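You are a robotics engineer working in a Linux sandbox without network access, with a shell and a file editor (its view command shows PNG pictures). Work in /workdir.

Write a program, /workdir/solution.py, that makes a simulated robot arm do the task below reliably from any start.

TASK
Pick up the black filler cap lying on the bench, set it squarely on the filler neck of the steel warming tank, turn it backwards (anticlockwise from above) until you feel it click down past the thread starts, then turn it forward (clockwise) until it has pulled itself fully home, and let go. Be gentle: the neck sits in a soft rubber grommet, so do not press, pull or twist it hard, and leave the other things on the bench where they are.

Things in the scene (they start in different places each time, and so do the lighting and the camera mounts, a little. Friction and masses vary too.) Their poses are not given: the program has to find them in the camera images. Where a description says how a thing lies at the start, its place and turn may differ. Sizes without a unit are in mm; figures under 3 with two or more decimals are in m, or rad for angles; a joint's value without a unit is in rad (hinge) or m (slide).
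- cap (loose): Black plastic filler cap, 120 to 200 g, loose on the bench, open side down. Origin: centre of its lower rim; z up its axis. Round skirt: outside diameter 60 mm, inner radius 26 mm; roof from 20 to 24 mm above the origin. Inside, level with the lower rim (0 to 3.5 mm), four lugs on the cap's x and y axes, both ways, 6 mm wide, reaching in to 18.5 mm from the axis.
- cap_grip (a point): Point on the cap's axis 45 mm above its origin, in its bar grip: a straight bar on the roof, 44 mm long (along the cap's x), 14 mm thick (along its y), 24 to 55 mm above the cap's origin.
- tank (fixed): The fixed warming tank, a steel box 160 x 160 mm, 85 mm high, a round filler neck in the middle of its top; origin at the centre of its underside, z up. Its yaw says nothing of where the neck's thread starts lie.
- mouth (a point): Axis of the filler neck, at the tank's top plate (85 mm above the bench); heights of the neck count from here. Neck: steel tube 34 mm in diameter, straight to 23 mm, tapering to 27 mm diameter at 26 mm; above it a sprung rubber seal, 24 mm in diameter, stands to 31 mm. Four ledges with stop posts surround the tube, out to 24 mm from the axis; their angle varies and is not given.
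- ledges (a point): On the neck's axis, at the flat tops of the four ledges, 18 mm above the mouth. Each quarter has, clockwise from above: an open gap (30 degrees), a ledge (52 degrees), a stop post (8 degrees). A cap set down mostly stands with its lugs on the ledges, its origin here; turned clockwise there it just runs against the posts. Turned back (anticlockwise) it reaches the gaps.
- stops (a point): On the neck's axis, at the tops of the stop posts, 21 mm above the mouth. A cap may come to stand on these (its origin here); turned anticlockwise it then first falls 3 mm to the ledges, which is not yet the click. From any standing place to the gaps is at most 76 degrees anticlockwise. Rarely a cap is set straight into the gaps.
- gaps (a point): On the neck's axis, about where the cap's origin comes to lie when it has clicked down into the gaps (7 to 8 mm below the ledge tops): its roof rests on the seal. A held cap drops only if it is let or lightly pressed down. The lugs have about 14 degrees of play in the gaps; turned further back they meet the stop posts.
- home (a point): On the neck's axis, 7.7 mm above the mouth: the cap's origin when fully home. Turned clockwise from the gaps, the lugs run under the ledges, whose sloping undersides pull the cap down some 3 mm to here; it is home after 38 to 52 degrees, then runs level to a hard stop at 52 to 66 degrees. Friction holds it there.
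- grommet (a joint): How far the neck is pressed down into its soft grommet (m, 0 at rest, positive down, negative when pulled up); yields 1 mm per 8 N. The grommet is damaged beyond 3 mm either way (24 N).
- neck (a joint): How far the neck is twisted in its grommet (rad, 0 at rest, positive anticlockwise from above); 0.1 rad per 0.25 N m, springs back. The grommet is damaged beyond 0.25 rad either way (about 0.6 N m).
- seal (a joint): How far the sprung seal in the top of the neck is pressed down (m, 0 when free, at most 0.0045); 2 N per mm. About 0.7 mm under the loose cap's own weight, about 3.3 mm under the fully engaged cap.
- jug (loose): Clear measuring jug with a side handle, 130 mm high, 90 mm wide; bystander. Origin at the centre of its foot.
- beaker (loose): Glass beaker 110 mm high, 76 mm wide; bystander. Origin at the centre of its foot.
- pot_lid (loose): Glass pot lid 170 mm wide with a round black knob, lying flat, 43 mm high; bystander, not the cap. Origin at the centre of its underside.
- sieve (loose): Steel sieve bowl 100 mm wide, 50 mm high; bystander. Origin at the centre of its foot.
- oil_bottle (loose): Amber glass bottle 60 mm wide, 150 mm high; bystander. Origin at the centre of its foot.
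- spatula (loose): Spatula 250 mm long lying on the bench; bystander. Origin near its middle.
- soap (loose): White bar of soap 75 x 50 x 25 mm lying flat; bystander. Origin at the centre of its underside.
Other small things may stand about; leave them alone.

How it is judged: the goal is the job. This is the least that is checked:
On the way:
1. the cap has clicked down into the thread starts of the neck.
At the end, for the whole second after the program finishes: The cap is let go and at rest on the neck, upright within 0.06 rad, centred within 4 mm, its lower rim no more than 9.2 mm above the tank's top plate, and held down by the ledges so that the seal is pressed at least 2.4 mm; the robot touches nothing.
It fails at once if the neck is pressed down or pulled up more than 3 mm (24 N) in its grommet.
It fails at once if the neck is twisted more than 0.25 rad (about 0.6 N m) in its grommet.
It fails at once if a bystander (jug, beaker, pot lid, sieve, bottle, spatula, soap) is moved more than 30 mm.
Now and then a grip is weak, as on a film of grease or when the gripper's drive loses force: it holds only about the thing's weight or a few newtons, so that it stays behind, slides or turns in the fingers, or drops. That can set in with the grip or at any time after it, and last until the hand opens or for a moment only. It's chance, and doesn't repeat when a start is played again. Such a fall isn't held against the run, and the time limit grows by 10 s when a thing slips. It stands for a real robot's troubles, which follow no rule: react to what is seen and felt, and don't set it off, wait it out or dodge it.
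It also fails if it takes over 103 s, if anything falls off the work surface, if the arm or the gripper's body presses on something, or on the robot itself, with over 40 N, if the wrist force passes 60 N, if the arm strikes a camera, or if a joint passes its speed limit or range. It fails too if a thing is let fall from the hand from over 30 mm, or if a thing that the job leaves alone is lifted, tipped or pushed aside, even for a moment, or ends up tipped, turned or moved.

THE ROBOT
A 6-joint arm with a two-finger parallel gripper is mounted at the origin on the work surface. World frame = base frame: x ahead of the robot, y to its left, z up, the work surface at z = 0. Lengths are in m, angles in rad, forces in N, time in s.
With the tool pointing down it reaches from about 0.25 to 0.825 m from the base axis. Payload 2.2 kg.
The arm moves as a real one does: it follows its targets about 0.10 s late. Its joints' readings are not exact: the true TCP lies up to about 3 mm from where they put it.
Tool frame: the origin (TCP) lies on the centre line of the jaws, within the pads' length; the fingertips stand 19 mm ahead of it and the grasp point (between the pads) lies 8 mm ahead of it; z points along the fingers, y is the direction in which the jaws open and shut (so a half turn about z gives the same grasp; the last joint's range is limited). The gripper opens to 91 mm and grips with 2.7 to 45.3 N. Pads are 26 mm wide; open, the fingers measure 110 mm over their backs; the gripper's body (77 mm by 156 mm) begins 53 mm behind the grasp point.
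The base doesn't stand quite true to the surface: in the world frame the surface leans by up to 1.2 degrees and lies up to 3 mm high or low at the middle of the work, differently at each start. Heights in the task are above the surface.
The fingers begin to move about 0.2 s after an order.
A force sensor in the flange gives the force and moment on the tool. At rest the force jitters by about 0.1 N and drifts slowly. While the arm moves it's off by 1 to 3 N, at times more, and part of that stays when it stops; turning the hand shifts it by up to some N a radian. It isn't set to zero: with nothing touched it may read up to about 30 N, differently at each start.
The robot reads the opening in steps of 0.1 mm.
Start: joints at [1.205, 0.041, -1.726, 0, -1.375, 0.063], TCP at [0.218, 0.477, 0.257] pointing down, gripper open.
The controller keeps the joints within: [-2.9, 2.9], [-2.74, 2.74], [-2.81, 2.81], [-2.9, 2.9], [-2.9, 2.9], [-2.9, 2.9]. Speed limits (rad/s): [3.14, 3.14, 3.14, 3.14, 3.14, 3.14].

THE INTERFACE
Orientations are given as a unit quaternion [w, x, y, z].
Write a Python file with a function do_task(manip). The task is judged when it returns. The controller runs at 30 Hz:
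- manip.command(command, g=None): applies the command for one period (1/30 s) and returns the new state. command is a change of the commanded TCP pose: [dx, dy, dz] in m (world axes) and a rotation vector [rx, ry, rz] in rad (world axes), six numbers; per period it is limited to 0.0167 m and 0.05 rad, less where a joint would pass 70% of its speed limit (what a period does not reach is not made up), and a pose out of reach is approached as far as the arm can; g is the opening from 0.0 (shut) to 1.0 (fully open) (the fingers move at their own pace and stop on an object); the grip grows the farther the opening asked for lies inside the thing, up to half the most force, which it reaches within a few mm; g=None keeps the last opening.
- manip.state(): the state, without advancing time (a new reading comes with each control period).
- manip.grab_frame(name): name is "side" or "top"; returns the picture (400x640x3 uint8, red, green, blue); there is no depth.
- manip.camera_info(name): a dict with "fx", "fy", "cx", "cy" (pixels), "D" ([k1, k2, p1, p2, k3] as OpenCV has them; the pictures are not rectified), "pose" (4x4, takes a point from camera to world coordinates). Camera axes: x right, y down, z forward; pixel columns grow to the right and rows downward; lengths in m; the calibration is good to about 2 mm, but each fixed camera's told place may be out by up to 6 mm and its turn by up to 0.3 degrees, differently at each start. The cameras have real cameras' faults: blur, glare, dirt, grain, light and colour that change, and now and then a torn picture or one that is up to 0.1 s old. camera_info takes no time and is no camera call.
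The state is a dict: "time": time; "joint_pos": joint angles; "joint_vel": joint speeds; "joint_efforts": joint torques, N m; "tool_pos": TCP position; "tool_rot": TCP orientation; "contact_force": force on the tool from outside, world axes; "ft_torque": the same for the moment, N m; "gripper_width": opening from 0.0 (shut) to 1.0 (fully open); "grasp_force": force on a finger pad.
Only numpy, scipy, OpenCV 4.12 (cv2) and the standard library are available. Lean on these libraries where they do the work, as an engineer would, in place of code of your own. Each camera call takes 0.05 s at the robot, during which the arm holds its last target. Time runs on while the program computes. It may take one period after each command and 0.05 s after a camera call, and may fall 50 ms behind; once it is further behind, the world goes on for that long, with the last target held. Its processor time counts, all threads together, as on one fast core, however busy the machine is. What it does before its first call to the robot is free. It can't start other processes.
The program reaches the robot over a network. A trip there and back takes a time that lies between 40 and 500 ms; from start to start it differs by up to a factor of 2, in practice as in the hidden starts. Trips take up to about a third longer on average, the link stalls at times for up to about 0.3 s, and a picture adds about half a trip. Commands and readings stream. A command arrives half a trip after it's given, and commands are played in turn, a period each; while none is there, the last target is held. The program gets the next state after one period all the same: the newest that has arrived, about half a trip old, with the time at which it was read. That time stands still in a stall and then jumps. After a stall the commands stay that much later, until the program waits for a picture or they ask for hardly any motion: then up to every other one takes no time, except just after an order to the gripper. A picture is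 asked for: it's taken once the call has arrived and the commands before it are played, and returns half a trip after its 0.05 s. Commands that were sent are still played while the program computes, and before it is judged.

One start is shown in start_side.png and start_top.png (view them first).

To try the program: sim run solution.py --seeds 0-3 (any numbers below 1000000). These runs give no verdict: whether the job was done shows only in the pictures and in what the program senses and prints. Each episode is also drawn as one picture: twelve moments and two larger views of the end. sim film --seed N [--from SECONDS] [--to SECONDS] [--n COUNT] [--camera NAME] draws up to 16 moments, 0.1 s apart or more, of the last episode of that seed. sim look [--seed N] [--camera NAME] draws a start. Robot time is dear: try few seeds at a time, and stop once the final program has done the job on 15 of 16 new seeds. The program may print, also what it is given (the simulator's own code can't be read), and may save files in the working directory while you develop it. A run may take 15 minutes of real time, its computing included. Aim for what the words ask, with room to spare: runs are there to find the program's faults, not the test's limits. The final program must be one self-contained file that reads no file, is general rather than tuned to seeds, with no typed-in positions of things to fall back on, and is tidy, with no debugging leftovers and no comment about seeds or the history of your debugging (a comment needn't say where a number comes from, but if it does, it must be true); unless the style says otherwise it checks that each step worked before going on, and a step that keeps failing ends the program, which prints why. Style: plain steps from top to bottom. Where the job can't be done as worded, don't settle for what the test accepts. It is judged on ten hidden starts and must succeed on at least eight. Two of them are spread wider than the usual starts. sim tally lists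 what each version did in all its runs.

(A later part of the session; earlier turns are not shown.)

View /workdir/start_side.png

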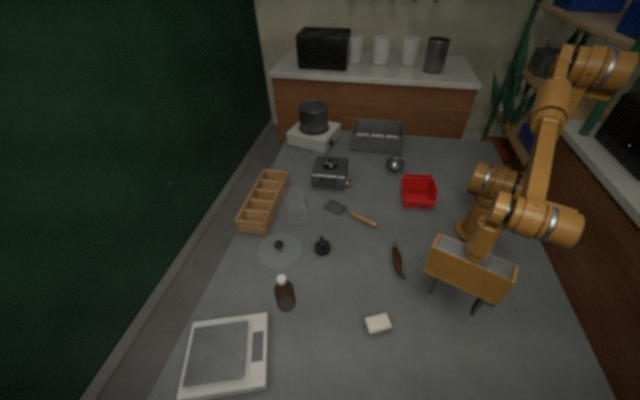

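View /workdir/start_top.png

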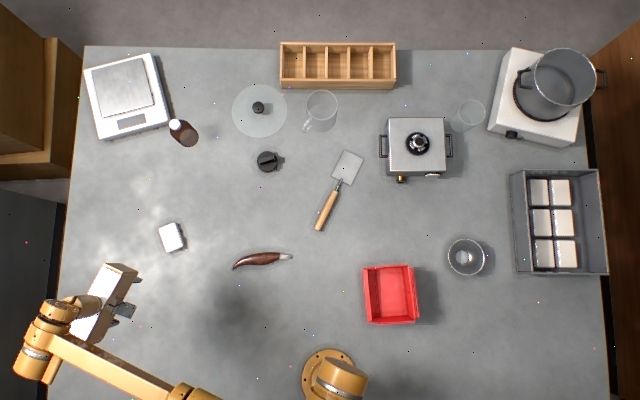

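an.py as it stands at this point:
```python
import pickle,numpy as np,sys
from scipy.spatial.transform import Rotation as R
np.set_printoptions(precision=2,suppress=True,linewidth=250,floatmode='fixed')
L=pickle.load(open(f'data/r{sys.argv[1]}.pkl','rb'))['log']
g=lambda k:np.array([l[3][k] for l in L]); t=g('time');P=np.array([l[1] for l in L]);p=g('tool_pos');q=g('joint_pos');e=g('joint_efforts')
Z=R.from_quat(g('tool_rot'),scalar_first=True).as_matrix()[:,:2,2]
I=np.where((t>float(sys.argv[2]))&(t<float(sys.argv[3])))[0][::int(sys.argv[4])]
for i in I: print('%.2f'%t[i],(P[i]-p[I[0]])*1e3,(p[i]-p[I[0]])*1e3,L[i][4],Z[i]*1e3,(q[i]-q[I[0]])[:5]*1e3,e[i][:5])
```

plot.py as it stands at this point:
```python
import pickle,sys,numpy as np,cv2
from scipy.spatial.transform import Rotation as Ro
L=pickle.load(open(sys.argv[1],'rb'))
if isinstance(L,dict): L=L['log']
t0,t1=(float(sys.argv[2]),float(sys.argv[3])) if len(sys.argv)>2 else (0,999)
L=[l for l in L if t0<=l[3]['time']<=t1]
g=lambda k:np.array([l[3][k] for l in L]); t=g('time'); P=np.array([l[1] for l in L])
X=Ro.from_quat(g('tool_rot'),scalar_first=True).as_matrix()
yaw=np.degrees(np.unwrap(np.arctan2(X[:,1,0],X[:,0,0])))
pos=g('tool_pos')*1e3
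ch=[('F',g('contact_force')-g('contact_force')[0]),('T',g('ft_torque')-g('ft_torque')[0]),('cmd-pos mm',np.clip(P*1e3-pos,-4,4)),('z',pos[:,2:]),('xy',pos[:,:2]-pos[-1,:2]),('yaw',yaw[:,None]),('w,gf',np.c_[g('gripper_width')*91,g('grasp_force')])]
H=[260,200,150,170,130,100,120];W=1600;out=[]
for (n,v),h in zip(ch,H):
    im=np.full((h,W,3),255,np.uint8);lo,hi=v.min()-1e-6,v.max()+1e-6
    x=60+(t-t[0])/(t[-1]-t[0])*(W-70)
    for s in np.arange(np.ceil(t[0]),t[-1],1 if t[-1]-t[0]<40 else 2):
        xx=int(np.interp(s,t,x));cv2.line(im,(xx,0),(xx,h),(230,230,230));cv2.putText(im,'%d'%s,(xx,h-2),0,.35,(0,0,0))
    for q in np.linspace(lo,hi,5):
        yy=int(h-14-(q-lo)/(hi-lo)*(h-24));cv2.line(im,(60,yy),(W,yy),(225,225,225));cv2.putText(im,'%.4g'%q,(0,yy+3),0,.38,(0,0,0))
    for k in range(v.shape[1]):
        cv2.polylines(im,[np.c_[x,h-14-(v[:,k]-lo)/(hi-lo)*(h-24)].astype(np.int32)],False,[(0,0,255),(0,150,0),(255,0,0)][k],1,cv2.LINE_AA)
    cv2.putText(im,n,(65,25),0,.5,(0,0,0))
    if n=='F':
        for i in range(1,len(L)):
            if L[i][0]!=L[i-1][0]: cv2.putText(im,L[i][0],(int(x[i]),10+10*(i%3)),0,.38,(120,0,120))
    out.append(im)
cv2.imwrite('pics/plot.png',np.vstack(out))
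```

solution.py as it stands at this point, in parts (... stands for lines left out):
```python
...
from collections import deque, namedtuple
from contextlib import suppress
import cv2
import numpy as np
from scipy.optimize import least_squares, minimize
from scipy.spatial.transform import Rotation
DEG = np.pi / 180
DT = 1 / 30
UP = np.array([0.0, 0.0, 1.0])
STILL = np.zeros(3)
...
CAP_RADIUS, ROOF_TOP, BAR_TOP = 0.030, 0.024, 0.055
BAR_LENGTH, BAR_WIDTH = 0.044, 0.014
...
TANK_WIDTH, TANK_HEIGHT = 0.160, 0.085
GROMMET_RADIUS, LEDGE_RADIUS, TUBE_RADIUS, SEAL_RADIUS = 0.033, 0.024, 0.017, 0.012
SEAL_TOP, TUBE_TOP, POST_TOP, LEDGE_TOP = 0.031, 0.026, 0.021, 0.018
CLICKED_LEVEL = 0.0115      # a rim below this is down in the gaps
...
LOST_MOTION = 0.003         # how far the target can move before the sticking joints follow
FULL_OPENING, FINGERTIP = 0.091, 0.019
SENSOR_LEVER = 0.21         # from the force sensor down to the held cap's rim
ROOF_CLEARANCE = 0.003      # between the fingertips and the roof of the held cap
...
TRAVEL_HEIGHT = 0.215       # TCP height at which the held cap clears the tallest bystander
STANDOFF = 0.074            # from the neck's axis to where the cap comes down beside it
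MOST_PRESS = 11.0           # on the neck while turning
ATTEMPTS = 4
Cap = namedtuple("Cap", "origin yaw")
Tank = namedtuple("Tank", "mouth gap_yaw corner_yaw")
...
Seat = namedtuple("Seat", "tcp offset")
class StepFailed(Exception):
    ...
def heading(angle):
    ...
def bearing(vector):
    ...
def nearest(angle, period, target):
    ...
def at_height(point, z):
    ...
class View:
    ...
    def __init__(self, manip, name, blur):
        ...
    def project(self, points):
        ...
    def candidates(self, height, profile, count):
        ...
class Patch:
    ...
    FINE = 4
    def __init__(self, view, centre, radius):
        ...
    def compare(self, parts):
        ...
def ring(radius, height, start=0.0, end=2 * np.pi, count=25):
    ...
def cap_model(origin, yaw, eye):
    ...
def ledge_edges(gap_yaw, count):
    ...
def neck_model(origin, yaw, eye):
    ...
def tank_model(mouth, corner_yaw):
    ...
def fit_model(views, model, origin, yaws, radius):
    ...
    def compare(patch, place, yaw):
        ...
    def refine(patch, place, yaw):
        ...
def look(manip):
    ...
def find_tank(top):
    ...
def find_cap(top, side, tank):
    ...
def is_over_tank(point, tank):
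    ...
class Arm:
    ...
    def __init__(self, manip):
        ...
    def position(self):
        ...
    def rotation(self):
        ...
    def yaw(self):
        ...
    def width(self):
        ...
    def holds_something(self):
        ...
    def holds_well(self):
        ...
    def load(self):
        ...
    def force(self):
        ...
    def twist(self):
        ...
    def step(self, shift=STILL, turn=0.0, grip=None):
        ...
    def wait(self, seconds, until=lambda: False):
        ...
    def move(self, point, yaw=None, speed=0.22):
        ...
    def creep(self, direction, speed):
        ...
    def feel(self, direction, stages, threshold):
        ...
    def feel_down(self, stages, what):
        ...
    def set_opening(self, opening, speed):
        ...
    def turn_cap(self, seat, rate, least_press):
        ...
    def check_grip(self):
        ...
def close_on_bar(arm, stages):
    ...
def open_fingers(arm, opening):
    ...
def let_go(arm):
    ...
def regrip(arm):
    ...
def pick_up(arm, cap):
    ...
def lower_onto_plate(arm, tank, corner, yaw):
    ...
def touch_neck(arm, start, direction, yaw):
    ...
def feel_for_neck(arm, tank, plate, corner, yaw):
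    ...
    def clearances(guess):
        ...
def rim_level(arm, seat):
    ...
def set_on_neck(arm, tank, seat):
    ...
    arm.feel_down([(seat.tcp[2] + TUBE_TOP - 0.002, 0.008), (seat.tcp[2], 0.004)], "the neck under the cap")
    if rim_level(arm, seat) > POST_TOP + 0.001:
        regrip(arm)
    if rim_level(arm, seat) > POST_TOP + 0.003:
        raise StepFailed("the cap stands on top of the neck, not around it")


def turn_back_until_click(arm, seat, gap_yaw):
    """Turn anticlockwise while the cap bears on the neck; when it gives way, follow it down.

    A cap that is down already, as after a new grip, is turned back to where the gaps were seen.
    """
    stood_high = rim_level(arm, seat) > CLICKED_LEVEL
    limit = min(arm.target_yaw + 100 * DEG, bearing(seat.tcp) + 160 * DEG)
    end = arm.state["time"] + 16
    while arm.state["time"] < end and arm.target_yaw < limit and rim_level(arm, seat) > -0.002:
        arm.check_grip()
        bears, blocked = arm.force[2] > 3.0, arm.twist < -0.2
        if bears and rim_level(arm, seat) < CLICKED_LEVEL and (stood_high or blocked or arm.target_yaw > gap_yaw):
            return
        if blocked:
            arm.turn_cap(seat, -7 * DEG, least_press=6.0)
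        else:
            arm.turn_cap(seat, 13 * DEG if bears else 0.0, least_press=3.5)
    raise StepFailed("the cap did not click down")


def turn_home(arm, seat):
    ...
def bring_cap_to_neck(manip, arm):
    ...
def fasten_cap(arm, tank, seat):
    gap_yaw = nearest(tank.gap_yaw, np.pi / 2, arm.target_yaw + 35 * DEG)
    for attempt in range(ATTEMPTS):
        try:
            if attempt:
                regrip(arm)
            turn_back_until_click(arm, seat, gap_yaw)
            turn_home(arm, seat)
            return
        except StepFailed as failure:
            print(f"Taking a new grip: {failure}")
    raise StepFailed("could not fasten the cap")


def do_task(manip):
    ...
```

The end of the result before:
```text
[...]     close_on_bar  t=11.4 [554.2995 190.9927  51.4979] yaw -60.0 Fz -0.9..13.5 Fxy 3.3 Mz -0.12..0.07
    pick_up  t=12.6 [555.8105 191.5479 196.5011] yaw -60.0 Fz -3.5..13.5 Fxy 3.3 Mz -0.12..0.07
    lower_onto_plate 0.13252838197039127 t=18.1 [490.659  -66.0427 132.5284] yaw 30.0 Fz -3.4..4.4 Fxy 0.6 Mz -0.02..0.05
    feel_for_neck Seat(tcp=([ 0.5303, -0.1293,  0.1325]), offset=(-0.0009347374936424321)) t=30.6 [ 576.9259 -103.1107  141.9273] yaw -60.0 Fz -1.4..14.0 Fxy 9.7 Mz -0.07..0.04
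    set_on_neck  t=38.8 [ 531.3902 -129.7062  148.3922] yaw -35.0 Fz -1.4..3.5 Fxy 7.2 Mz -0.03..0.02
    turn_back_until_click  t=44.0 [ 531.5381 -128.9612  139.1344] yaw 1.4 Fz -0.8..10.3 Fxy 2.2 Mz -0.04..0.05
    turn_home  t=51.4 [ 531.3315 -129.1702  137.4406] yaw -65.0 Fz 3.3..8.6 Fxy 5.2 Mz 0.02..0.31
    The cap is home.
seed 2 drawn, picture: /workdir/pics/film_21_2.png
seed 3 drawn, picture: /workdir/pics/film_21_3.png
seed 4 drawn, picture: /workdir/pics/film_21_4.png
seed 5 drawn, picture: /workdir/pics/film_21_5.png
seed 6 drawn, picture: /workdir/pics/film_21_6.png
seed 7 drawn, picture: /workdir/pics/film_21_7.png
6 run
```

```bash
cd /workdir; sed -i "s/('T',g('ft_torque')-g('ft_torque')\[0\]),/('T',(g('ft_torque')-g('ft_torque')[0])[:,:2]),('Mz,eff6',np.c_[g('ft_torque')[:,2]-g('ft_torque')[0,2],g('joint_efforts')[:,5]]),/; s/H=\[260,200,/H=[220,150,260,/" plot.py; python3 plot.py data/r4.pkl; cp pics/plot.png pics/plot4.png;python3 plot.py data/r5.pkl
```

View /workdir/pics/plot.png

View /workdir/pics/plot4.png

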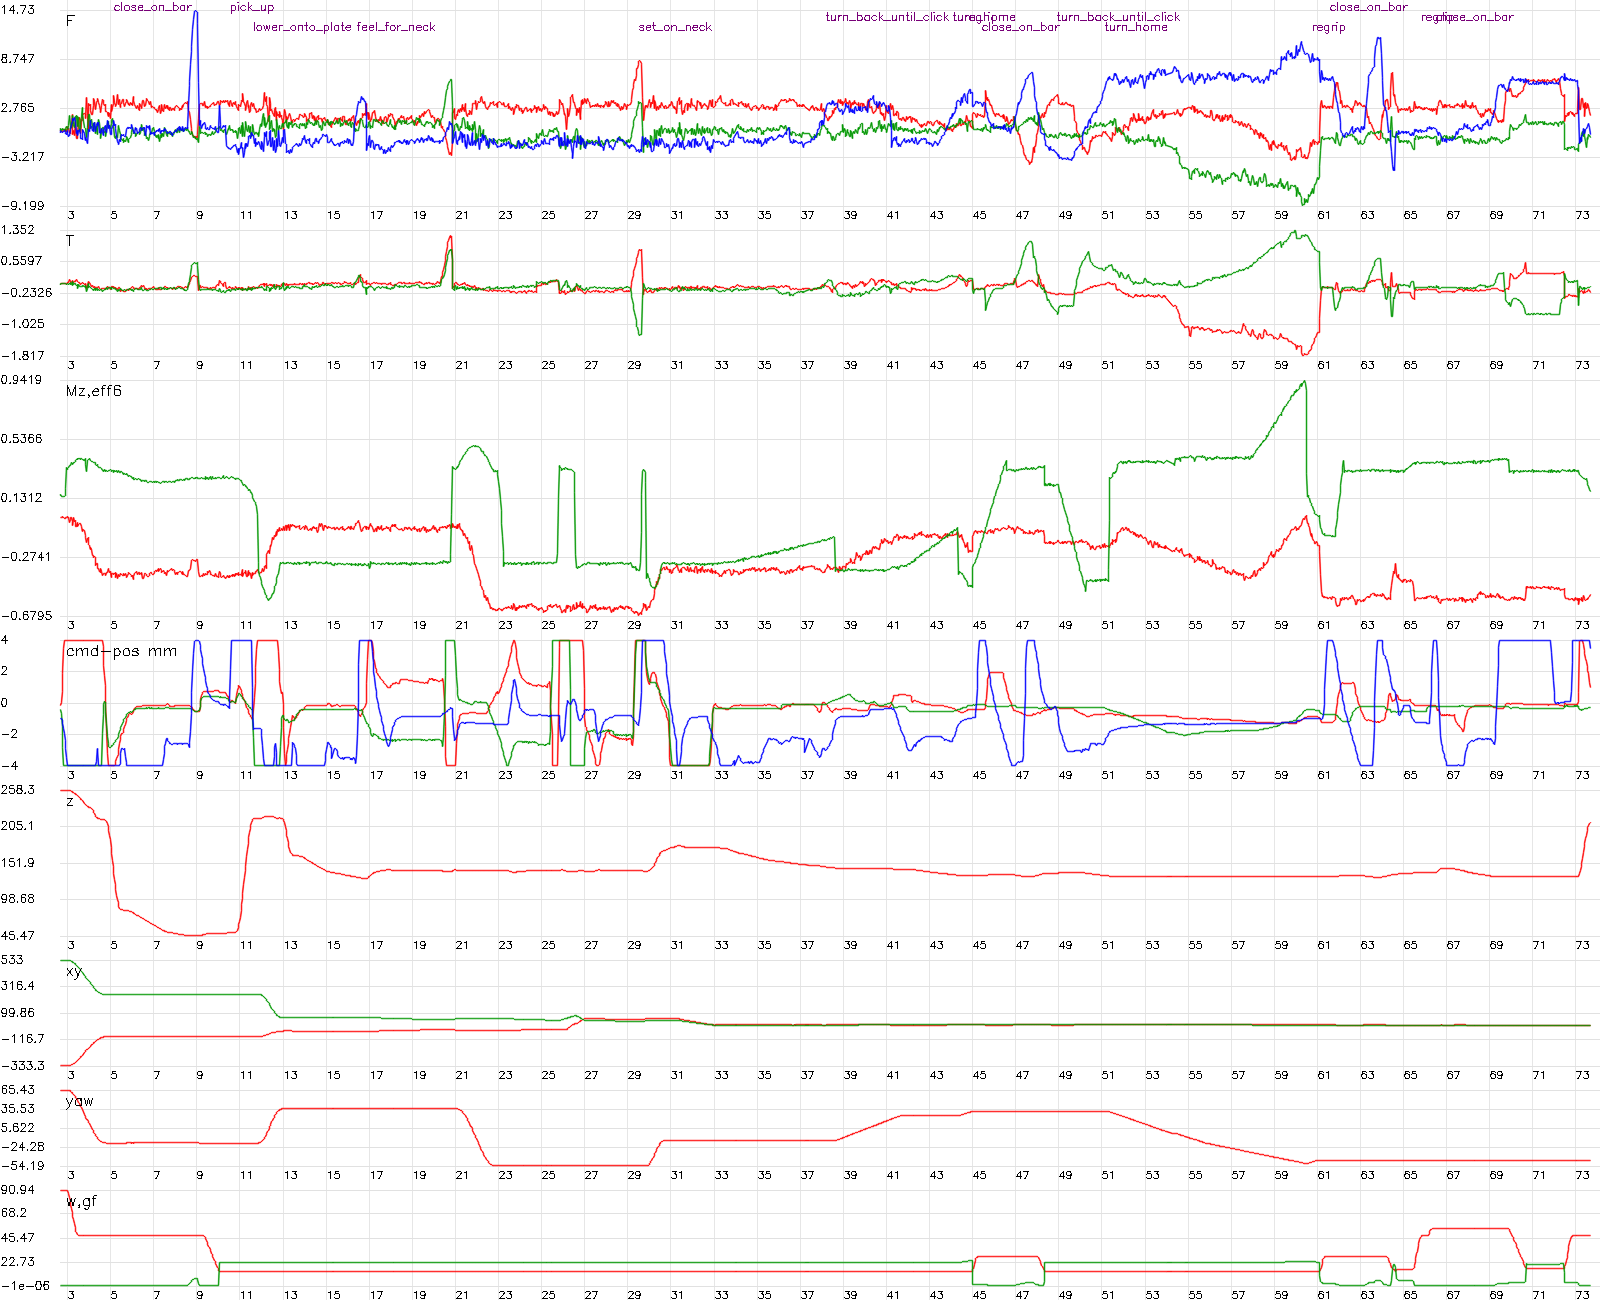

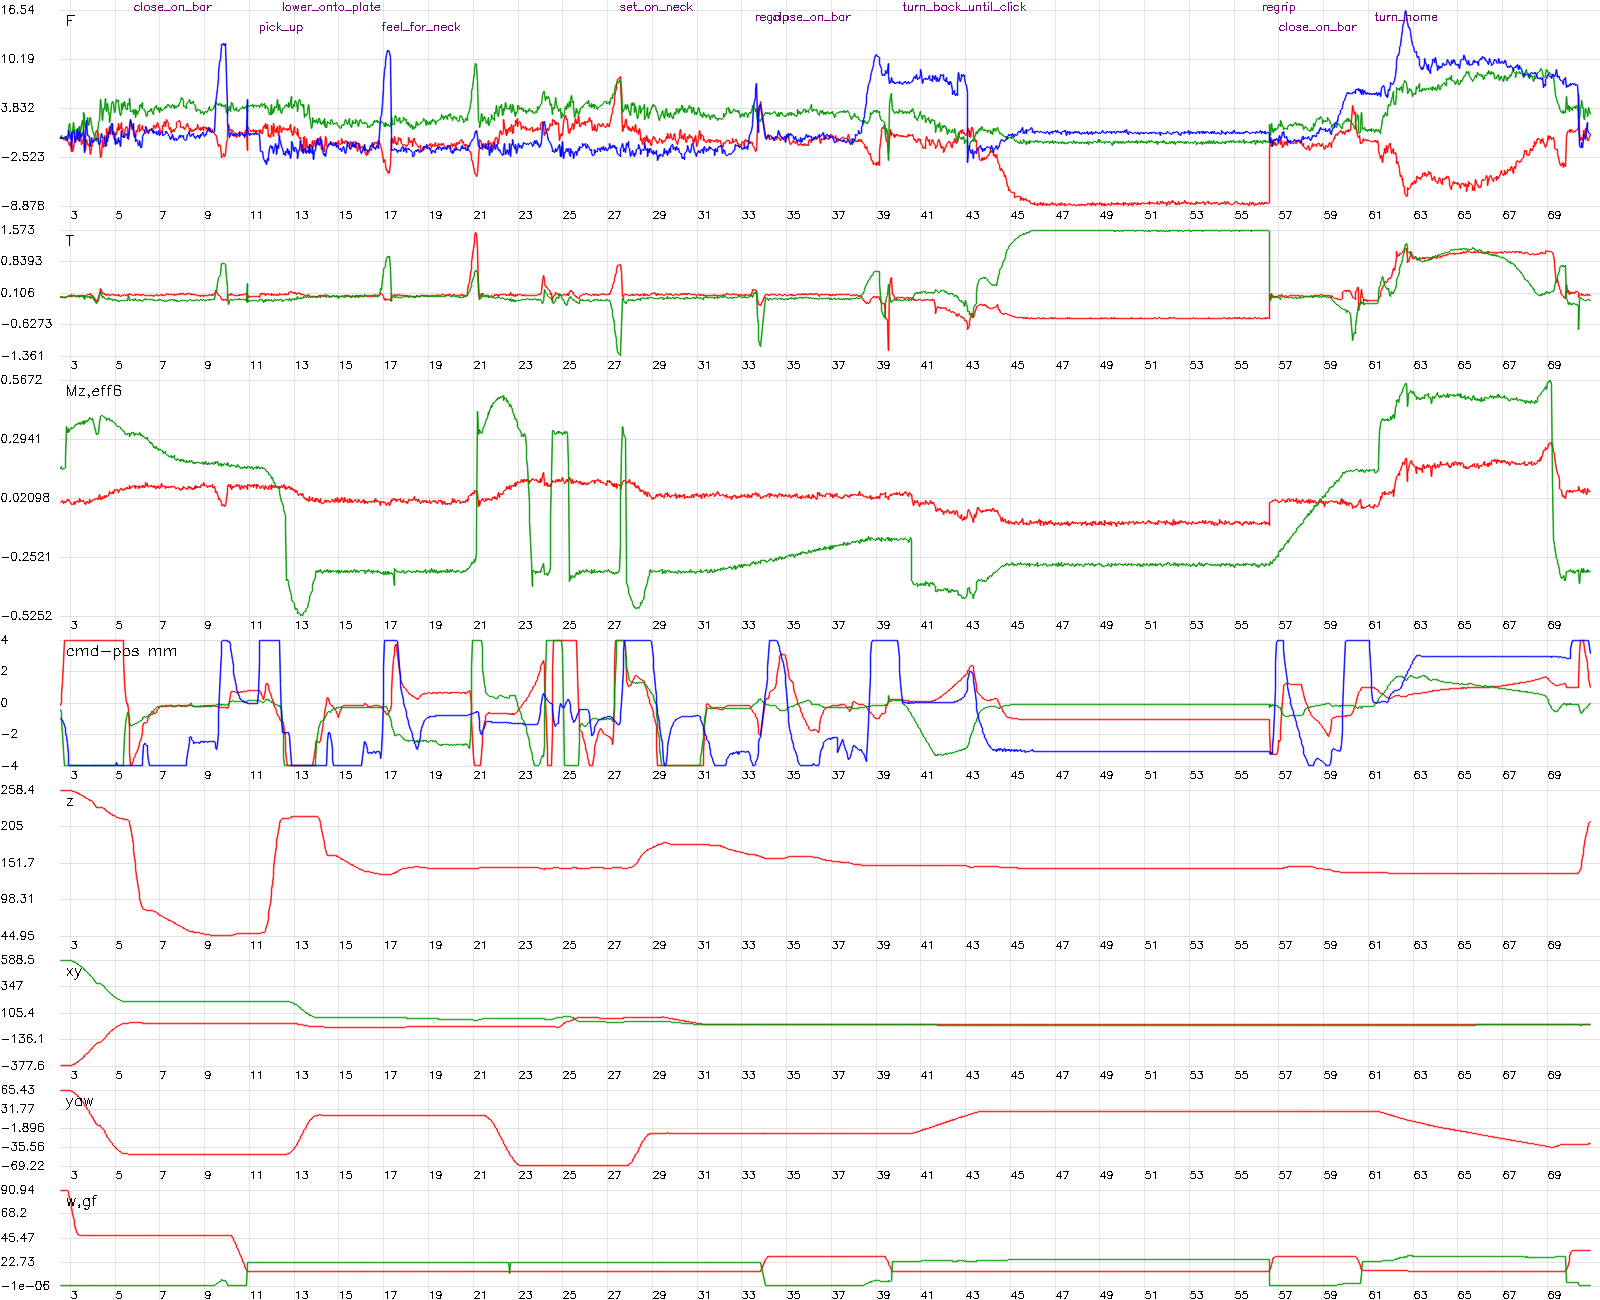

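```bash
cd /workdir; python3 an.py 4 37.8 46 5; echo; python3 an.py 5 68.8 73 6; echo;  python3 an.py 5 8.5 10.6 3
cat > an2.py <<'E'
import pickle,numpy as np,sys,cv2
from scipy.spatial.transform import Rotation as R
out=[]
for s in sys.argv[1:]:
    L=pickle.load(open(f'data/r{s}.pkl','rb'))['log']
    g=lambda k:np.array([l[3][k] for l in L]); X=R.from_quat(g('tool_rot'),scalar_first=True).as_matrix()
    yaw=np.degrees(np.arctan2(X[:,1,0],X[:,0,0]));M=g('ft_torque')[:,2];M-=M[0];e=g('joint_efforts')[:,5]
    im=np.full((400,520,3),255,np.uint8)
    for v in np.arange(-.8,.9,.2): cv2.line(im,(0,int(200-v*240)),(520,int(200-v*240)),(220,220,220))
    for l,y,m,ee in zip(L,yaw,M,e):
        c=l[0] in('turn_home','turn_back_until_click')
        cv2.circle(im,(int(300+y*2.5),int(200-m*240)),1,(0,0,255) if c else (0,0,0),-1)
        cv2.circle(im,(int(300+y*2.5),int(200-ee*240)),1,(0,170,0) if c else (255,170,170),-1)
    cv2.putText(im,s,(5,15),0,.5,0);out.append(im)
while len(out)%3: out.append(out[0]*0)
cv2.imwrite('pics/plot.png',np.vstack([np.hstack(out[i:i+3]) for i in range(0,len(out),3)]))
E
python3 an2.py 0 1 2 3 4 5 6 7
```

View /workdir/pics/plot.png

```text
37.83 [-0.54 -0.25 -3.52] [0.00 0.00 0.00] [-0.03  0.10 -1.01  0.01 -0.00 -0.01] [ 2.55 -0.18] [0.00 0.00 0.00 0.00 0.00] [  1.59 -10.55   4.08  -0.05   1.47]
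38.00 [-0.54 -0.25 -4.35] [-0.64  0.09 -1.65] [-0.28 -0.27 -0.61 -0.00  0.01 -0.00] [0.92 0.04] [ 0.01  1.10 -2.03 -0.00  1.49] [  1.72 -10.67   5.84  -0.14   1.47]
38.16 [-0.54 -0.25 -5.18] [-0.50  0.07 -2.27] [-0.38 -0.28 -0.11 -0.01  0.02 -0.00] [ 1.30 -0.01] [ 0.01  1.75 -2.51 -0.00  2.99] [  1.84 -10.49   5.61  -0.21   1.46]
38.33 [-0.54 -0.25 -6.02] [-0.43  0.06 -3.03] [-0.29 -0.80  0.21 -0.03  0.02 -0.00] [ 1.49 -0.05] [ 0.01  2.50 -3.15 -0.01  4.58] [  1.98 -10.50   5.63  -0.31   1.45]
38.50 [-0.54 -0.25 -6.85] [-0.38  0.01 -3.43] [-0.87 -0.88  2.45 -0.14  0.20 -0.01] [ 1.63 -0.13] [-0.03  2.92 -3.45 -0.07  5.45] [ 2.11 -9.22  4.96 -0.37  1.79]
38.67 [-0.54 -0.25 -4.81] [-0.08 -0.05 -3.58] [-1.69 -0.99  6.00 -0.18  0.40 -0.01] [ 2.55 -0.32] [-0.04  3.16 -3.48 -0.15  6.66] [ 2.25 -7.30  3.71 -0.43  2.07]
38.83 [-0.54 -0.25  0.51] [ 0.21 -0.06 -3.62] [-2.84  0.05  8.26 -0.07  0.54 -0.02] [ 3.43 -0.42] [ 0.00  3.28 -3.40 -0.13  7.58] [ 2.25 -5.74  2.80 -0.42  2.30]
39.00 [-0.54 -0.25  0.51] [ 0.45 -0.10 -3.65] [-3.33  0.39 10.28 -0.05  0.64 -0.01] [ 4.19 -0.54] [-0.00  3.38 -3.34 -0.15  8.39] [ 2.25 -6.11  2.74 -0.42  2.30]
39.17 [-0.54 -0.25  0.51] [ 0.39 -0.11 -3.65] [-2.55  0.27  9.62 -0.08  0.50 -0.02] [ 3.94 -0.52] [-0.01  3.40 -3.31 -0.17  8.14] [  2.24 -21.25   9.28  -0.42  -1.02]
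39.33 [-0.54 -0.25  0.51] [ 0.13 -0.06 -3.62] [ 1.38 -0.82  7.68 -0.20 -0.37  0.00] [ 2.94 -0.38] [-0.00  3.42 -3.22 -0.15  7.06] [  2.25 -22.15  10.30  -0.43  -2.19]
39.49 [-0.54 -0.25  0.51] [-0.50 -0.10 -3.64] [-0.46 -2.06  8.03 -0.57  0.05 -0.01] [ 0.81 -0.26] [-0.13  3.42 -3.29 -0.34  5.00] [  2.24 -21.93  10.27  -0.42  -1.48]
39.67 [-0.54 -0.25  0.51] [-0.75 -0.32 -3.62] [ 0.79  2.51  6.99  0.38 -0.07 -0.00] [-0.28 -1.54] [ 0.12  3.46 -3.33 -1.86  4.16] [  2.24 -21.91  10.27   0.35  -1.23]
39.83 [-0.54 -0.25  0.51] [-0.77 -0.43 -3.62] [ 0.31  0.23  6.66 -0.07 -0.02  0.00] [-0.30 -1.71] [ 0.01  3.46 -3.34 -2.05  4.18] [  2.24 -21.92  10.27   0.35  -1.24]
39.99 [-0.54 -0.25 -0.10] [-0.78 -0.43 -3.63] [ 0.42  0.20  6.69 -0.07 -0.02  0.01] [-0.32 -1.72] [ 0.01  3.47 -3.35 -2.06  4.18] [  2.25 -21.91  10.27   0.35  -1.23]
40.17 [-0.54 -0.25 -3.47] [-0.77 -0.44 -3.63] [ 0.37  0.44  6.55 -0.06 -0.03  0.00] [-0.31 -1.72] [ 0.00  3.47 -3.34 -2.06  4.18] [  2.24 -21.91  10.27   0.34  -1.24]
40.33 [-0.60 -0.57 -3.63] [-0.77 -0.43 -3.63] [ 0.26  0.30  6.73 -0.07 -0.03  0.01] [-0.31 -1.71] [ 0.01  3.46 -3.35 -2.05  4.18] [  2.25 -21.76  10.21   0.35  -1.21]
40.49 [-0.66 -0.98 -3.63] [-0.77 -0.43 -3.63] [ 0.35  0.26  6.63 -0.08 -0.03  0.01] [-0.31 -1.72] [ 0.01  3.46 -3.35 -2.05  4.18] [  2.23 -14.85   7.22   0.35   0.32]
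40.67 [-0.70 -1.39 -3.63] [-0.79 -0.45 -3.63] [ 0.30  0.61  7.02 -0.08  0.02 -0.04] [-0.35 -1.73] [-0.02  3.46 -3.35 -2.07  4.14] [  1.73 -12.52   5.84   0.35   1.72]
40.83 [-0.73 -1.80 -3.63] [-0.81 -0.45 -3.63] [-0.44 -0.70  7.43 -0.13  0.14 -0.03] [-0.42 -1.72] [-0.02  3.46 -3.36 -2.07  4.09] [  0.82 -12.61   5.93   0.37   1.80]
40.98 [-0.74 -2.22 -3.63] [-0.81 -0.45 -3.63] [-0.28  0.24  8.09 -0.11  0.15 -0.04] [-0.42 -1.71] [-0.02  3.46 -3.37 -2.06  4.09] [  0.07 -12.46   6.02   0.41   1.78]
41.17 [-0.74 -2.63 -3.63] [-0.81 -0.45 -3.64] [-1.27 -0.06  7.14 -0.11  0.17 -0.04] [-0.42 -1.72] [-0.02  3.47 -3.36 -2.07  4.09] [ -0.85 -12.16   6.21   0.44   1.78]
41.33 [-0.72 -3.04 -3.63] [-0.81 -0.44 -3.63] [-0.24 -0.44  7.16 -0.11  0.15 -0.04] [-0.42 -1.72] [-0.01  3.46 -3.36 -2.07  4.09] [ -1.68 -11.79   6.44   0.45   1.76]
41.50 [-0.68 -3.45 -3.63] [-0.81 -0.45 -3.63] [-0.36 -0.61  7.02 -0.11  0.14 -0.04] [-0.42 -1.72] [-0.02  3.46 -3.36 -2.07  4.09] [ -2.51 -11.32   6.73   0.49   1.74]
41.67 [-0.63 -3.86 -3.63] [-0.83 -0.53 -3.64] [-1.08 -2.04  7.59 -0.37  0.20 -0.06] [-0.45 -1.82] [-0.11  3.46 -3.38 -2.18  4.09] [ -2.80 -10.76   7.07   0.51   1.72]
41.83 [-0.57 -4.27 -3.63] [-0.92 -0.99 -3.64] [-0.22 -1.37  6.93 -0.29  0.16 -0.07] [-0.44 -1.77] [-0.90  3.47 -3.38 -2.13  4.09] [ -2.67 -10.12   7.47   0.54   1.67]
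42.00 [-0.49 -4.68 -3.63] [-1.00 -1.42 -3.65] [-1.17 -1.47  7.69 -0.30  0.19 -0.08] [-0.44 -1.77] [-1.62  3.47 -3.39 -2.13  4.11] [-2.61 -9.37  7.93  0.56  1.64]
42.17 [-0.39 -5.08 -3.63] [-1.08 -1.85 -3.66] [-0.95 -1.91  7.07 -0.33  0.16 -0.08] [-0.45 -1.78] [-2.35  3.48 -3.39 -2.14  4.12] [-2.54 -8.55  8.45  0.59  1.60]
42.33 [-0.28 -5.47 -3.63] [-1.18 -2.31 -3.68] [-0.54 -2.25  6.70 -0.38  0.12 -0.08] [-0.48 -1.79] [-3.11  3.50 -3.41 -2.15  4.13] [-2.45 -7.62  9.01  0.61  1.55]
42.50 [-0.15 -5.87 -3.63] [-1.27 -2.75 -3.69] [-0.46 -2.32  5.53 -0.41  0.09 -0.08] [-0.47 -1.80] [-3.85  3.51 -3.42 -2.16  4.16] [-2.34 -6.62  9.63  0.64  1.50]
42.66 [-0.01 -6.26 -3.63] [-1.34 -3.20 -3.75] [-0.32 -3.38  5.87 -0.47  0.05 -0.09] [-0.57 -1.80] [-4.59  3.66 -3.37 -2.18  4.17] [-2.23 -6.95 10.27  0.65  1.44]
42.83 [ 0.14 -6.64 -3.63] [-1.41 -3.66 -3.91] [ 0.83 -3.11  7.64 -0.51 -0.05 -0.10] [-0.73 -1.82] [-5.34  3.98 -3.30 -2.22  4.25] [-2.16 -5.98 11.03  0.69  1.37]
43.00 [ 0.31 -7.01 -3.63] [-1.48 -4.15 -4.21] [ 0.50 -3.56  7.00 -0.60 -0.10 -0.11] [-0.95 -1.82] [-6.14  4.46 -3.33 -2.26  4.54] [-1.94 -6.14 11.80  0.71  1.15]
43.17 [ 0.42 -7.24 -3.89] [-1.77 -4.82 -5.83] [ 0.72 -4.30 -1.69 -0.73 -0.29 -0.07] [-2.82 -1.48] [-7.34  6.90 -3.62 -2.19  5.37] [ -1.80 -11.80  15.00   1.11   0.52]
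43.33 [ 0.42 -7.24 -4.56] [-1.89 -5.57 -6.27] [ 1.02 -3.21 -2.56 -0.49 -0.36 -0.12] [-3.32 -0.61] [-8.96  7.84 -3.27 -1.34  5.37] [ -2.21 -11.39  19.40   1.43  -0.25]
43.50 [ 0.42 -7.24 -5.23] [-0.41 -6.20 -4.85] [-0.74 -2.31 -2.43 -0.28  0.02 -0.08] [-0.13  0.66] [-10.43   8.32   0.44   0.50   5.09] [ -2.67 -11.68  19.67   1.12  -1.00]
43.67 [ 0.42 -7.24 -5.89] [-0.06 -6.69 -4.56] [-2.80 -1.87 -1.51 -0.22  0.46 -0.07] [0.41 0.62] [-11.17   8.72   1.55   0.55   4.93] [ -2.57 -11.93  20.88   1.19  -1.19]
43.83 [ 0.42 -7.24 -6.56] [ 0.18 -6.90 -4.50] [-2.54 -1.99 -1.93 -0.23  0.50 -0.07] [0.64 0.57] [-11.44   9.16   2.23   0.54   4.93] [ -2.52 -11.87  20.83   1.25  -0.98]
43.99 [ 0.42 -7.24 -7.23] [ 0.25 -6.97 -4.66] [-2.24 -2.19 -1.61 -0.28  0.44 -0.07] [0.47 0.60] [-11.54   9.62   2.49   0.53   4.96] [ -2.46 -11.56  20.48   1.30  -0.44]
44.17 [ 0.42 -7.24 -7.89] [ 0.21 -7.00 -5.00] [-1.69 -2.32 -1.73 -0.31  0.34 -0.07] [-0.05  0.65] [-11.59  10.23   2.53   0.51   5.00] [ -2.39 -11.47  19.68   1.38   0.45]
44.33 [ 0.42 -7.24 -8.43] [ 0.15 -6.99 -5.43] [-2.29 -1.96 -1.76 -0.28  0.33 -0.08] [-0.70  0.76] [-11.59  10.92   2.53   0.52   5.03] [ -2.29 -11.53  18.40   1.46   1.63]
44.49 [ 0.42 -7.24 -8.83] [ 0.44 -6.92 -5.88] [-3.32 -2.17 -1.58 -0.35  0.57 -0.09] [-0.01  1.13] [-11.62  11.59   2.48   1.02   6.37] [ -2.21 -11.63  16.78   1.27   2.25]
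44.67 [ 0.42 -7.24 -9.36] [ 0.94 -7.02 -6.31] [-4.26 -2.75 -0.78 -0.44  0.82 -0.11] [1.36 0.89] [-11.65  12.28   2.46   0.98   8.48] [ -2.07 -11.72  14.56   1.21   2.62]
44.83 [ 0.42 -7.24 -9.63] [ 1.29 -7.08 -6.68] [-5.12 -2.87 -0.69 -0.43  1.04 -0.13] [2.24 0.76] [-11.66  12.87   2.42   0.98  10.00] [ -1.94 -11.61  12.00   1.15   3.01]
45.00 [  0.42  -7.24 -10.03] [ 1.37 -7.12 -6.96] [-6.75 -2.93 -0.08 -0.48  1.25 -0.13] [2.25 0.71] [-11.68  13.33   2.42   0.93  10.48] [ -1.94 -11.28  11.35   1.15   3.27]
45.17 [  0.42  -7.24 -10.16] [ 1.41 -7.13 -7.21] [-6.96 -3.16 -0.30 -0.50  1.34 -0.13] [2.18 0.71] [-11.69  13.73   2.40   0.92  10.82] [ -1.93 -11.41  10.97   1.14   3.42]
45.33 [  0.42  -7.24 -10.43] [ 1.43 -7.13 -7.37] [-7.52 -3.54  0.03 -0.52  1.43 -0.13] [2.11 0.71] [-11.69  13.97   2.39   0.91  11.01] [ -1.94 -11.37  10.71   1.14   3.52]
45.48 [  0.42  -7.24 -10.56] [ 1.45 -7.14 -7.46] [-7.87 -3.55  0.46 -0.53  1.48 -0.13] [2.08 0.72] [-11.69  14.12   2.39   0.91  11.13] [ -1.94 -11.25  10.51   1.14   3.62]
45.67 [  0.42  -7.24 -10.69] [ 1.47 -7.15 -7.57] [-7.90 -3.52  0.33 -0.54  1.51 -0.13] [2.02 0.71] [-11.69  14.31   2.38   0.90  11.26] [ -1.94 -11.39  10.42   1.14   3.65]
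45.83 [  0.42  -7.24 -10.69] [ 1.47 -7.15 -7.63] [-8.13 -3.56  0.61 -0.54  1.55 -0.14] [2.00 0.72] [-11.71  14.39   2.38   0.91  11.34] [ -1.94 -11.25  10.29   1.14   3.71]

68.82 [-0.14 -0.24 -2.26] [0.00 0.00 0.00] [-0.74 -0.62  1.82  0.04  0.03  0.02] [ 1.10 -1.24] [0.00 0.00 0.00 0.00 0.00] [-2.77 -8.19  5.30 -1.26  1.45]
69.02 [-0.14 -0.24 -3.26] [ 0.00  0.00 -0.99] [-0.61 -0.19  1.59  0.05  0.03  0.03] [ 1.10 -1.24] [ 0.01  1.09 -0.83 -0.01  1.92] [-2.71 -8.17  5.26 -1.21  1.46]
69.22 [-0.14 -0.24 -4.26] [ 0.15 -0.01 -1.64] [-0.84 -0.02  3.18  0.08  0.08  0.03] [ 1.50 -1.26] [ 0.01  1.89 -1.26 -0.01  3.56] [-2.66 -7.15  4.59 -1.17  1.62]
69.42 [-0.14 -0.24  1.39] [ 0.23 -0.02 -2.16] [-2.06 -0.17  6.46  0.06  0.36  0.03] [ 1.64 -1.32] [ 0.02  2.54 -1.61 -0.07  4.69] [-2.61 -5.45  3.61 -1.13  2.05]
69.61 [-0.14 -0.24  2.36] [ 0.22 -0.02 -2.37] [-1.92 -0.39  6.29  0.02  0.36  0.02] [ 1.62 -1.31] [ 0.01  2.76 -1.79 -0.06  5.07] [ -2.61 -17.63   7.64  -1.14  -0.19]
69.81 [-0.14 -0.24  2.36] [-0.09  0.00 -2.30] [ 1.76 -0.14  5.83  0.08 -0.36  0.00] [ 0.42 -1.26] [ 0.03  2.76 -1.64 -0.06  3.72] [ -2.60 -22.60  10.02  -1.14  -2.07]
70.02 [-0.14 -0.24  2.36] [-0.08  0.08 -2.26] [ 1.76  1.54  7.16  0.45 -0.42  0.01] [ 0.43 -1.14] [ 0.10  2.73 -1.59  0.08  3.65] [ -2.60 -22.35  10.00  -1.13  -2.15]
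70.22 [-0.14 -0.24  2.36] [-0.11  0.06 -2.27] [ 1.06  1.13  7.14  0.34 -0.27  0.02] [ 0.33 -1.17] [ 0.08  2.73 -1.61  0.04  3.58] [ -2.60 -22.34  10.00  -1.14  -2.15]
70.42 [-0.14 -0.24  2.36] [-0.09  0.08 -2.26] [ 1.40  1.63  7.04  0.41 -0.34  0.02] [ 0.40 -1.14] [ 0.10  2.73 -1.59  0.07  3.62] [ -2.61 -22.34   9.99  -1.14  -2.15]
70.62 [-0.14 -0.24  2.36] [-0.05  0.12 -2.25] [ 2.26  2.19  6.88  0.57 -0.49  0.00] [ 0.52 -1.08] [ 0.15  2.72 -1.58  0.15  3.71] [ -2.60 -22.34  10.00  -1.13  -2.15]
70.82 [-0.14 -0.24  2.36] [-0.01  0.08 -2.24] [ 2.98  1.78  6.91  0.47 -0.66  0.08] [ 0.63 -1.15] [ 0.11  2.73 -1.54  0.08  3.79] [ -2.60 -22.35  10.00  -1.13  -2.16]
71.02 [-0.14 -0.24  2.36] [-0.02  0.09 -2.24] [ 3.03  1.92  6.85  0.47 -0.66  0.09] [ 0.60 -1.15] [ 0.12  2.72 -1.55  0.07  3.78] [ -2.60 -22.34  10.00  -1.14  -2.14]
71.22 [-0.14 -0.24  2.36] [-0.02  0.08 -2.24] [ 2.80  1.68  6.97  0.46 -0.66  0.09] [ 0.62 -1.14] [ 0.11  2.72 -1.55  0.08  3.78] [ -2.60 -22.35  10.00  -1.13  -2.15]
71.42 [-0.14 -0.24  2.36] [-0.01  0.08 -2.23] [ 3.00  1.93  6.75  0.47 -0.66  0.08] [ 0.63 -1.14] [ 0.11  2.72 -1.54  0.08  3.79] [ -2.61 -22.35  10.00  -1.13  -2.15]
71.62 [-0.14 -0.24  2.36] [-0.01  0.08 -2.24] [ 2.80  1.73  6.84  0.47 -0.66  0.09] [ 0.61 -1.14] [ 0.11  2.73 -1.54  0.08  3.78] [ -2.60 -22.34  10.00  -1.14  -2.15]
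71.82 [-0.14 -0.24  2.18] [-0.02  0.08 -2.25] [ 2.94  1.79  6.82  0.45 -0.66  0.08] [ 0.59 -1.15] [ 0.12  2.73 -1.55  0.07  3.78] [ -2.60 -22.34  10.00  -1.13  -2.15]
72.02 [-0.14 -0.24 -2.07] [-0.01  0.08 -2.24] [ 3.13  1.84  6.75  0.45 -0.66  0.08] [ 0.62 -1.15] [ 0.12  2.73 -1.55  0.07  3.79] [ -2.61 -22.23   9.97  -1.13  -2.14]
72.20 [-0.14 -0.24 -2.24] [-0.01  0.08 -2.25] [ 3.18  1.62  6.70  0.46 -0.67  0.08] [ 0.61 -1.15] [ 0.11  2.74 -1.54  0.07  3.79] [ -2.60 -12.10   6.44  -1.13  -0.03]
72.41 [-0.14 -0.24 -2.24] [ 0.05  0.09 -2.27] [ 1.09  2.00  7.55  0.50 -0.25  0.08] [ 0.92 -1.15] [ 0.12  2.72 -1.61  0.09  4.14] [ -2.60 -10.28   5.42  -1.15   1.12]
72.61 [-0.14 -0.24 -2.24] [-0.05 -0.06 -2.32] [-1.11 -1.30  7.31 -0.11  0.18  0.01] [ 0.60 -1.34] [-0.04  2.75 -1.71 -0.13  3.96] [ -2.60 -10.38   5.42  -1.14   1.15]
72.82 [-0.14 -0.24  0.27] [-0.06 -0.05 -2.33] [-1.05 -1.11  7.16 -0.10  0.15  0.01] [ 0.60 -1.33] [-0.03  2.75 -1.73 -0.13  3.98] [ -2.61 -10.39   5.43  -1.14   1.15]

8.52 [-0.16 -0.33 -2.54] [0.00 0.00 0.00] [-0.05  1.27  0.94  0.10 -0.00 -0.01] [ 1.57 -0.70] [0.00 0.00 0.00 0.00 0.00] [-4.31 -6.73  3.96 -0.24  1.43]
8.62 [-0.16 -0.33 -3.14] [ 0.03  0.01 -0.50] [-0.38  1.19  2.30  0.12  0.09  0.01] [ 1.58 -0.71] [-0.00  0.89 -0.15 -0.01  1.05] [-4.37 -6.29  3.75 -0.20  1.57]
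8.72 [-0.16 -0.33 -2.34] [ 0.05  0.04 -0.57] [-1.62  0.71  7.69  0.24  0.31  0.04] [ 1.52 -0.71] [ 0.01  1.11 -0.04  0.02  1.10] [-4.43 -3.54  3.36 -0.18  1.97]
8.82 [-0.16 -0.33  1.37] [ 0.17  0.11 -0.63] [-3.68  0.84 11.94  0.36  0.62  0.10] [ 1.84 -0.53] [0.03 1.31 0.05 0.03 1.58] [-4.43 -1.80  3.06 -0.17  2.27]
8.92 [-0.16 -0.33  3.47] [ 0.39  0.22 -0.67] [-4.17  0.24 15.26  0.38  0.68  0.09] [ 2.49 -0.21] [0.03 1.46 0.13 0.02 2.37] [-4.42 -2.16  3.05 -0.17  2.28]
9.01 [-0.16 -0.33  3.47] [ 0.39  0.22 -0.68] [-4.17  0.08 15.13  0.36  0.67  0.10] [ 2.50 -0.21] [0.03 1.47 0.13 0.02 2.39] [ -4.42 -14.68   4.42  -0.17   0.78]
9.12 [-0.16 -0.33  3.47] [ 0.40  0.13 -0.41] [-1.10  0.64  3.90  0.08  0.14  0.01] [ 2.93 -0.00] [-0.14  0.66 -0.21  0.01  2.40] [ -3.72 -23.27   6.18  -0.17  -1.68]
9.22 [-0.16 -0.33  3.47] [-0.62 -0.59  0.36] [-0.15  0.83  1.15  0.09  0.01 -0.01] [-0.53 -1.79] [-0.47 -0.91 -0.22 -0.01 -3.06] [ -3.64 -23.76   7.17  -0.12  -1.44]
9.32 [-0.16 -0.33  3.47] [-0.88 -0.73  1.28] [-0.32  0.78  1.39  0.09  0.02 -0.00] [-1.00 -2.02] [-0.50 -2.75 -0.21 -0.00 -5.43] [ -3.58 -23.57   8.12  -0.08  -1.48]
9.41 [-0.16 -0.33  3.47] [-0.91 -0.74  2.04] [-0.42  0.80  1.08  0.09  0.02  0.00] [-0.70 -1.86] [-0.50 -4.31 -0.23  0.00 -6.63] [ -3.44 -23.37   9.04  -0.04  -1.48]
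9.52 [-0.16 -0.33  3.47] [-0.89 -0.74  2.71] [-0.60  0.50  0.98  0.07  0.03  0.01] [-0.31 -1.67] [-0.50 -5.64 -0.22 -0.00 -7.53] [ -3.24 -23.28  10.13   0.00  -1.47]
9.62 [-0.16 -0.33  3.47] [-0.89 -0.74  3.06] [-0.46  0.58  1.08  0.07  0.02  0.02] [-0.12 -1.58] [-0.51 -6.35 -0.23 -0.01 -8.03] [ -3.09 -23.31  11.13   0.06  -1.48]
9.71 [-0.16 -0.33  3.47] [-0.91 -0.74  3.23] [-0.20  0.80  0.97  0.08  0.01 -0.00] [-0.08 -1.55] [-0.50 -6.70 -0.22 -0.00 -8.33] [ -2.94 -23.37  12.04   0.09  -1.47]
9.82 [-0.16 -0.33  3.47] [-0.93 -0.75  3.34] [-0.17  0.81  0.86  0.10  0.01 -0.01] [-0.09 -1.56] [-0.49 -6.91 -0.22 -0.01 -8.56] [ -2.75 -23.40  13.11   0.14  -1.47]
9.92 [-0.16 -0.33  3.47] [-0.93 -0.75  3.38] [-0.23  1.17  0.78  0.12  0.00 -0.00] [-0.09 -1.55] [-0.49 -6.98 -0.22  0.01 -8.63] [ -2.58 -23.35  14.11   0.19  -1.50]
10.02 [-0.16 -0.33  3.47] [-0.93 -0.75  3.38] [ 0.13  1.39  0.40  0.14 -0.03 -0.01] [-0.08 -1.54] [-0.50 -6.99 -0.22  0.01 -8.62] [ -2.41 -23.55  15.10   0.24  -1.55]
10.12 [-0.16 -0.33  3.47] [-0.85 -0.72  3.55] [ 0.08  1.18  1.27  0.22 -0.03 -0.00] [ 0.24 -1.38] [-0.52 -7.32 -0.19  0.01 -8.62] [ -2.26 -22.80  16.06   0.27  -1.60]
10.22 [-0.16 -0.33  3.47] [-0.81 -0.67  3.61] [ 0.20  0.96  1.16  0.14 -0.03 -0.01] [ 0.35 -1.33] [-0.46 -7.36 -0.11  0.00 -8.61] [ -2.09 -22.82  17.05   0.31  -1.66]
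10.32 [-0.16 -0.33  3.48] [-0.83 -0.70  3.57] [ 0.16  1.11  1.20  0.21 -0.07 -0.02] [ 0.29 -1.35] [-0.50 -7.33 -0.16  0.02 -8.60] [ -1.93 -22.82  18.00   0.35  -1.71]
10.42 [-0.16 -0.33  3.55] [-0.61 -0.59  3.74] [ 0.17  0.88 -1.25  0.07 -0.02 -0.01] [ 0.62 -1.19] [-0.50 -7.27  0.32  0.01 -8.65] [ -1.77 -22.82  17.91   0.39  -1.74]
10.52 [-0.16 -0.33  3.58] [-0.37 -0.47  3.93] [-0.25  1.45 -1.49  0.10  0.00 -0.01] [ 1.02 -0.98] [-0.51 -7.27  0.77  0.01 -8.65] [ -1.60 -22.86  17.93   0.43  -1.80]
```

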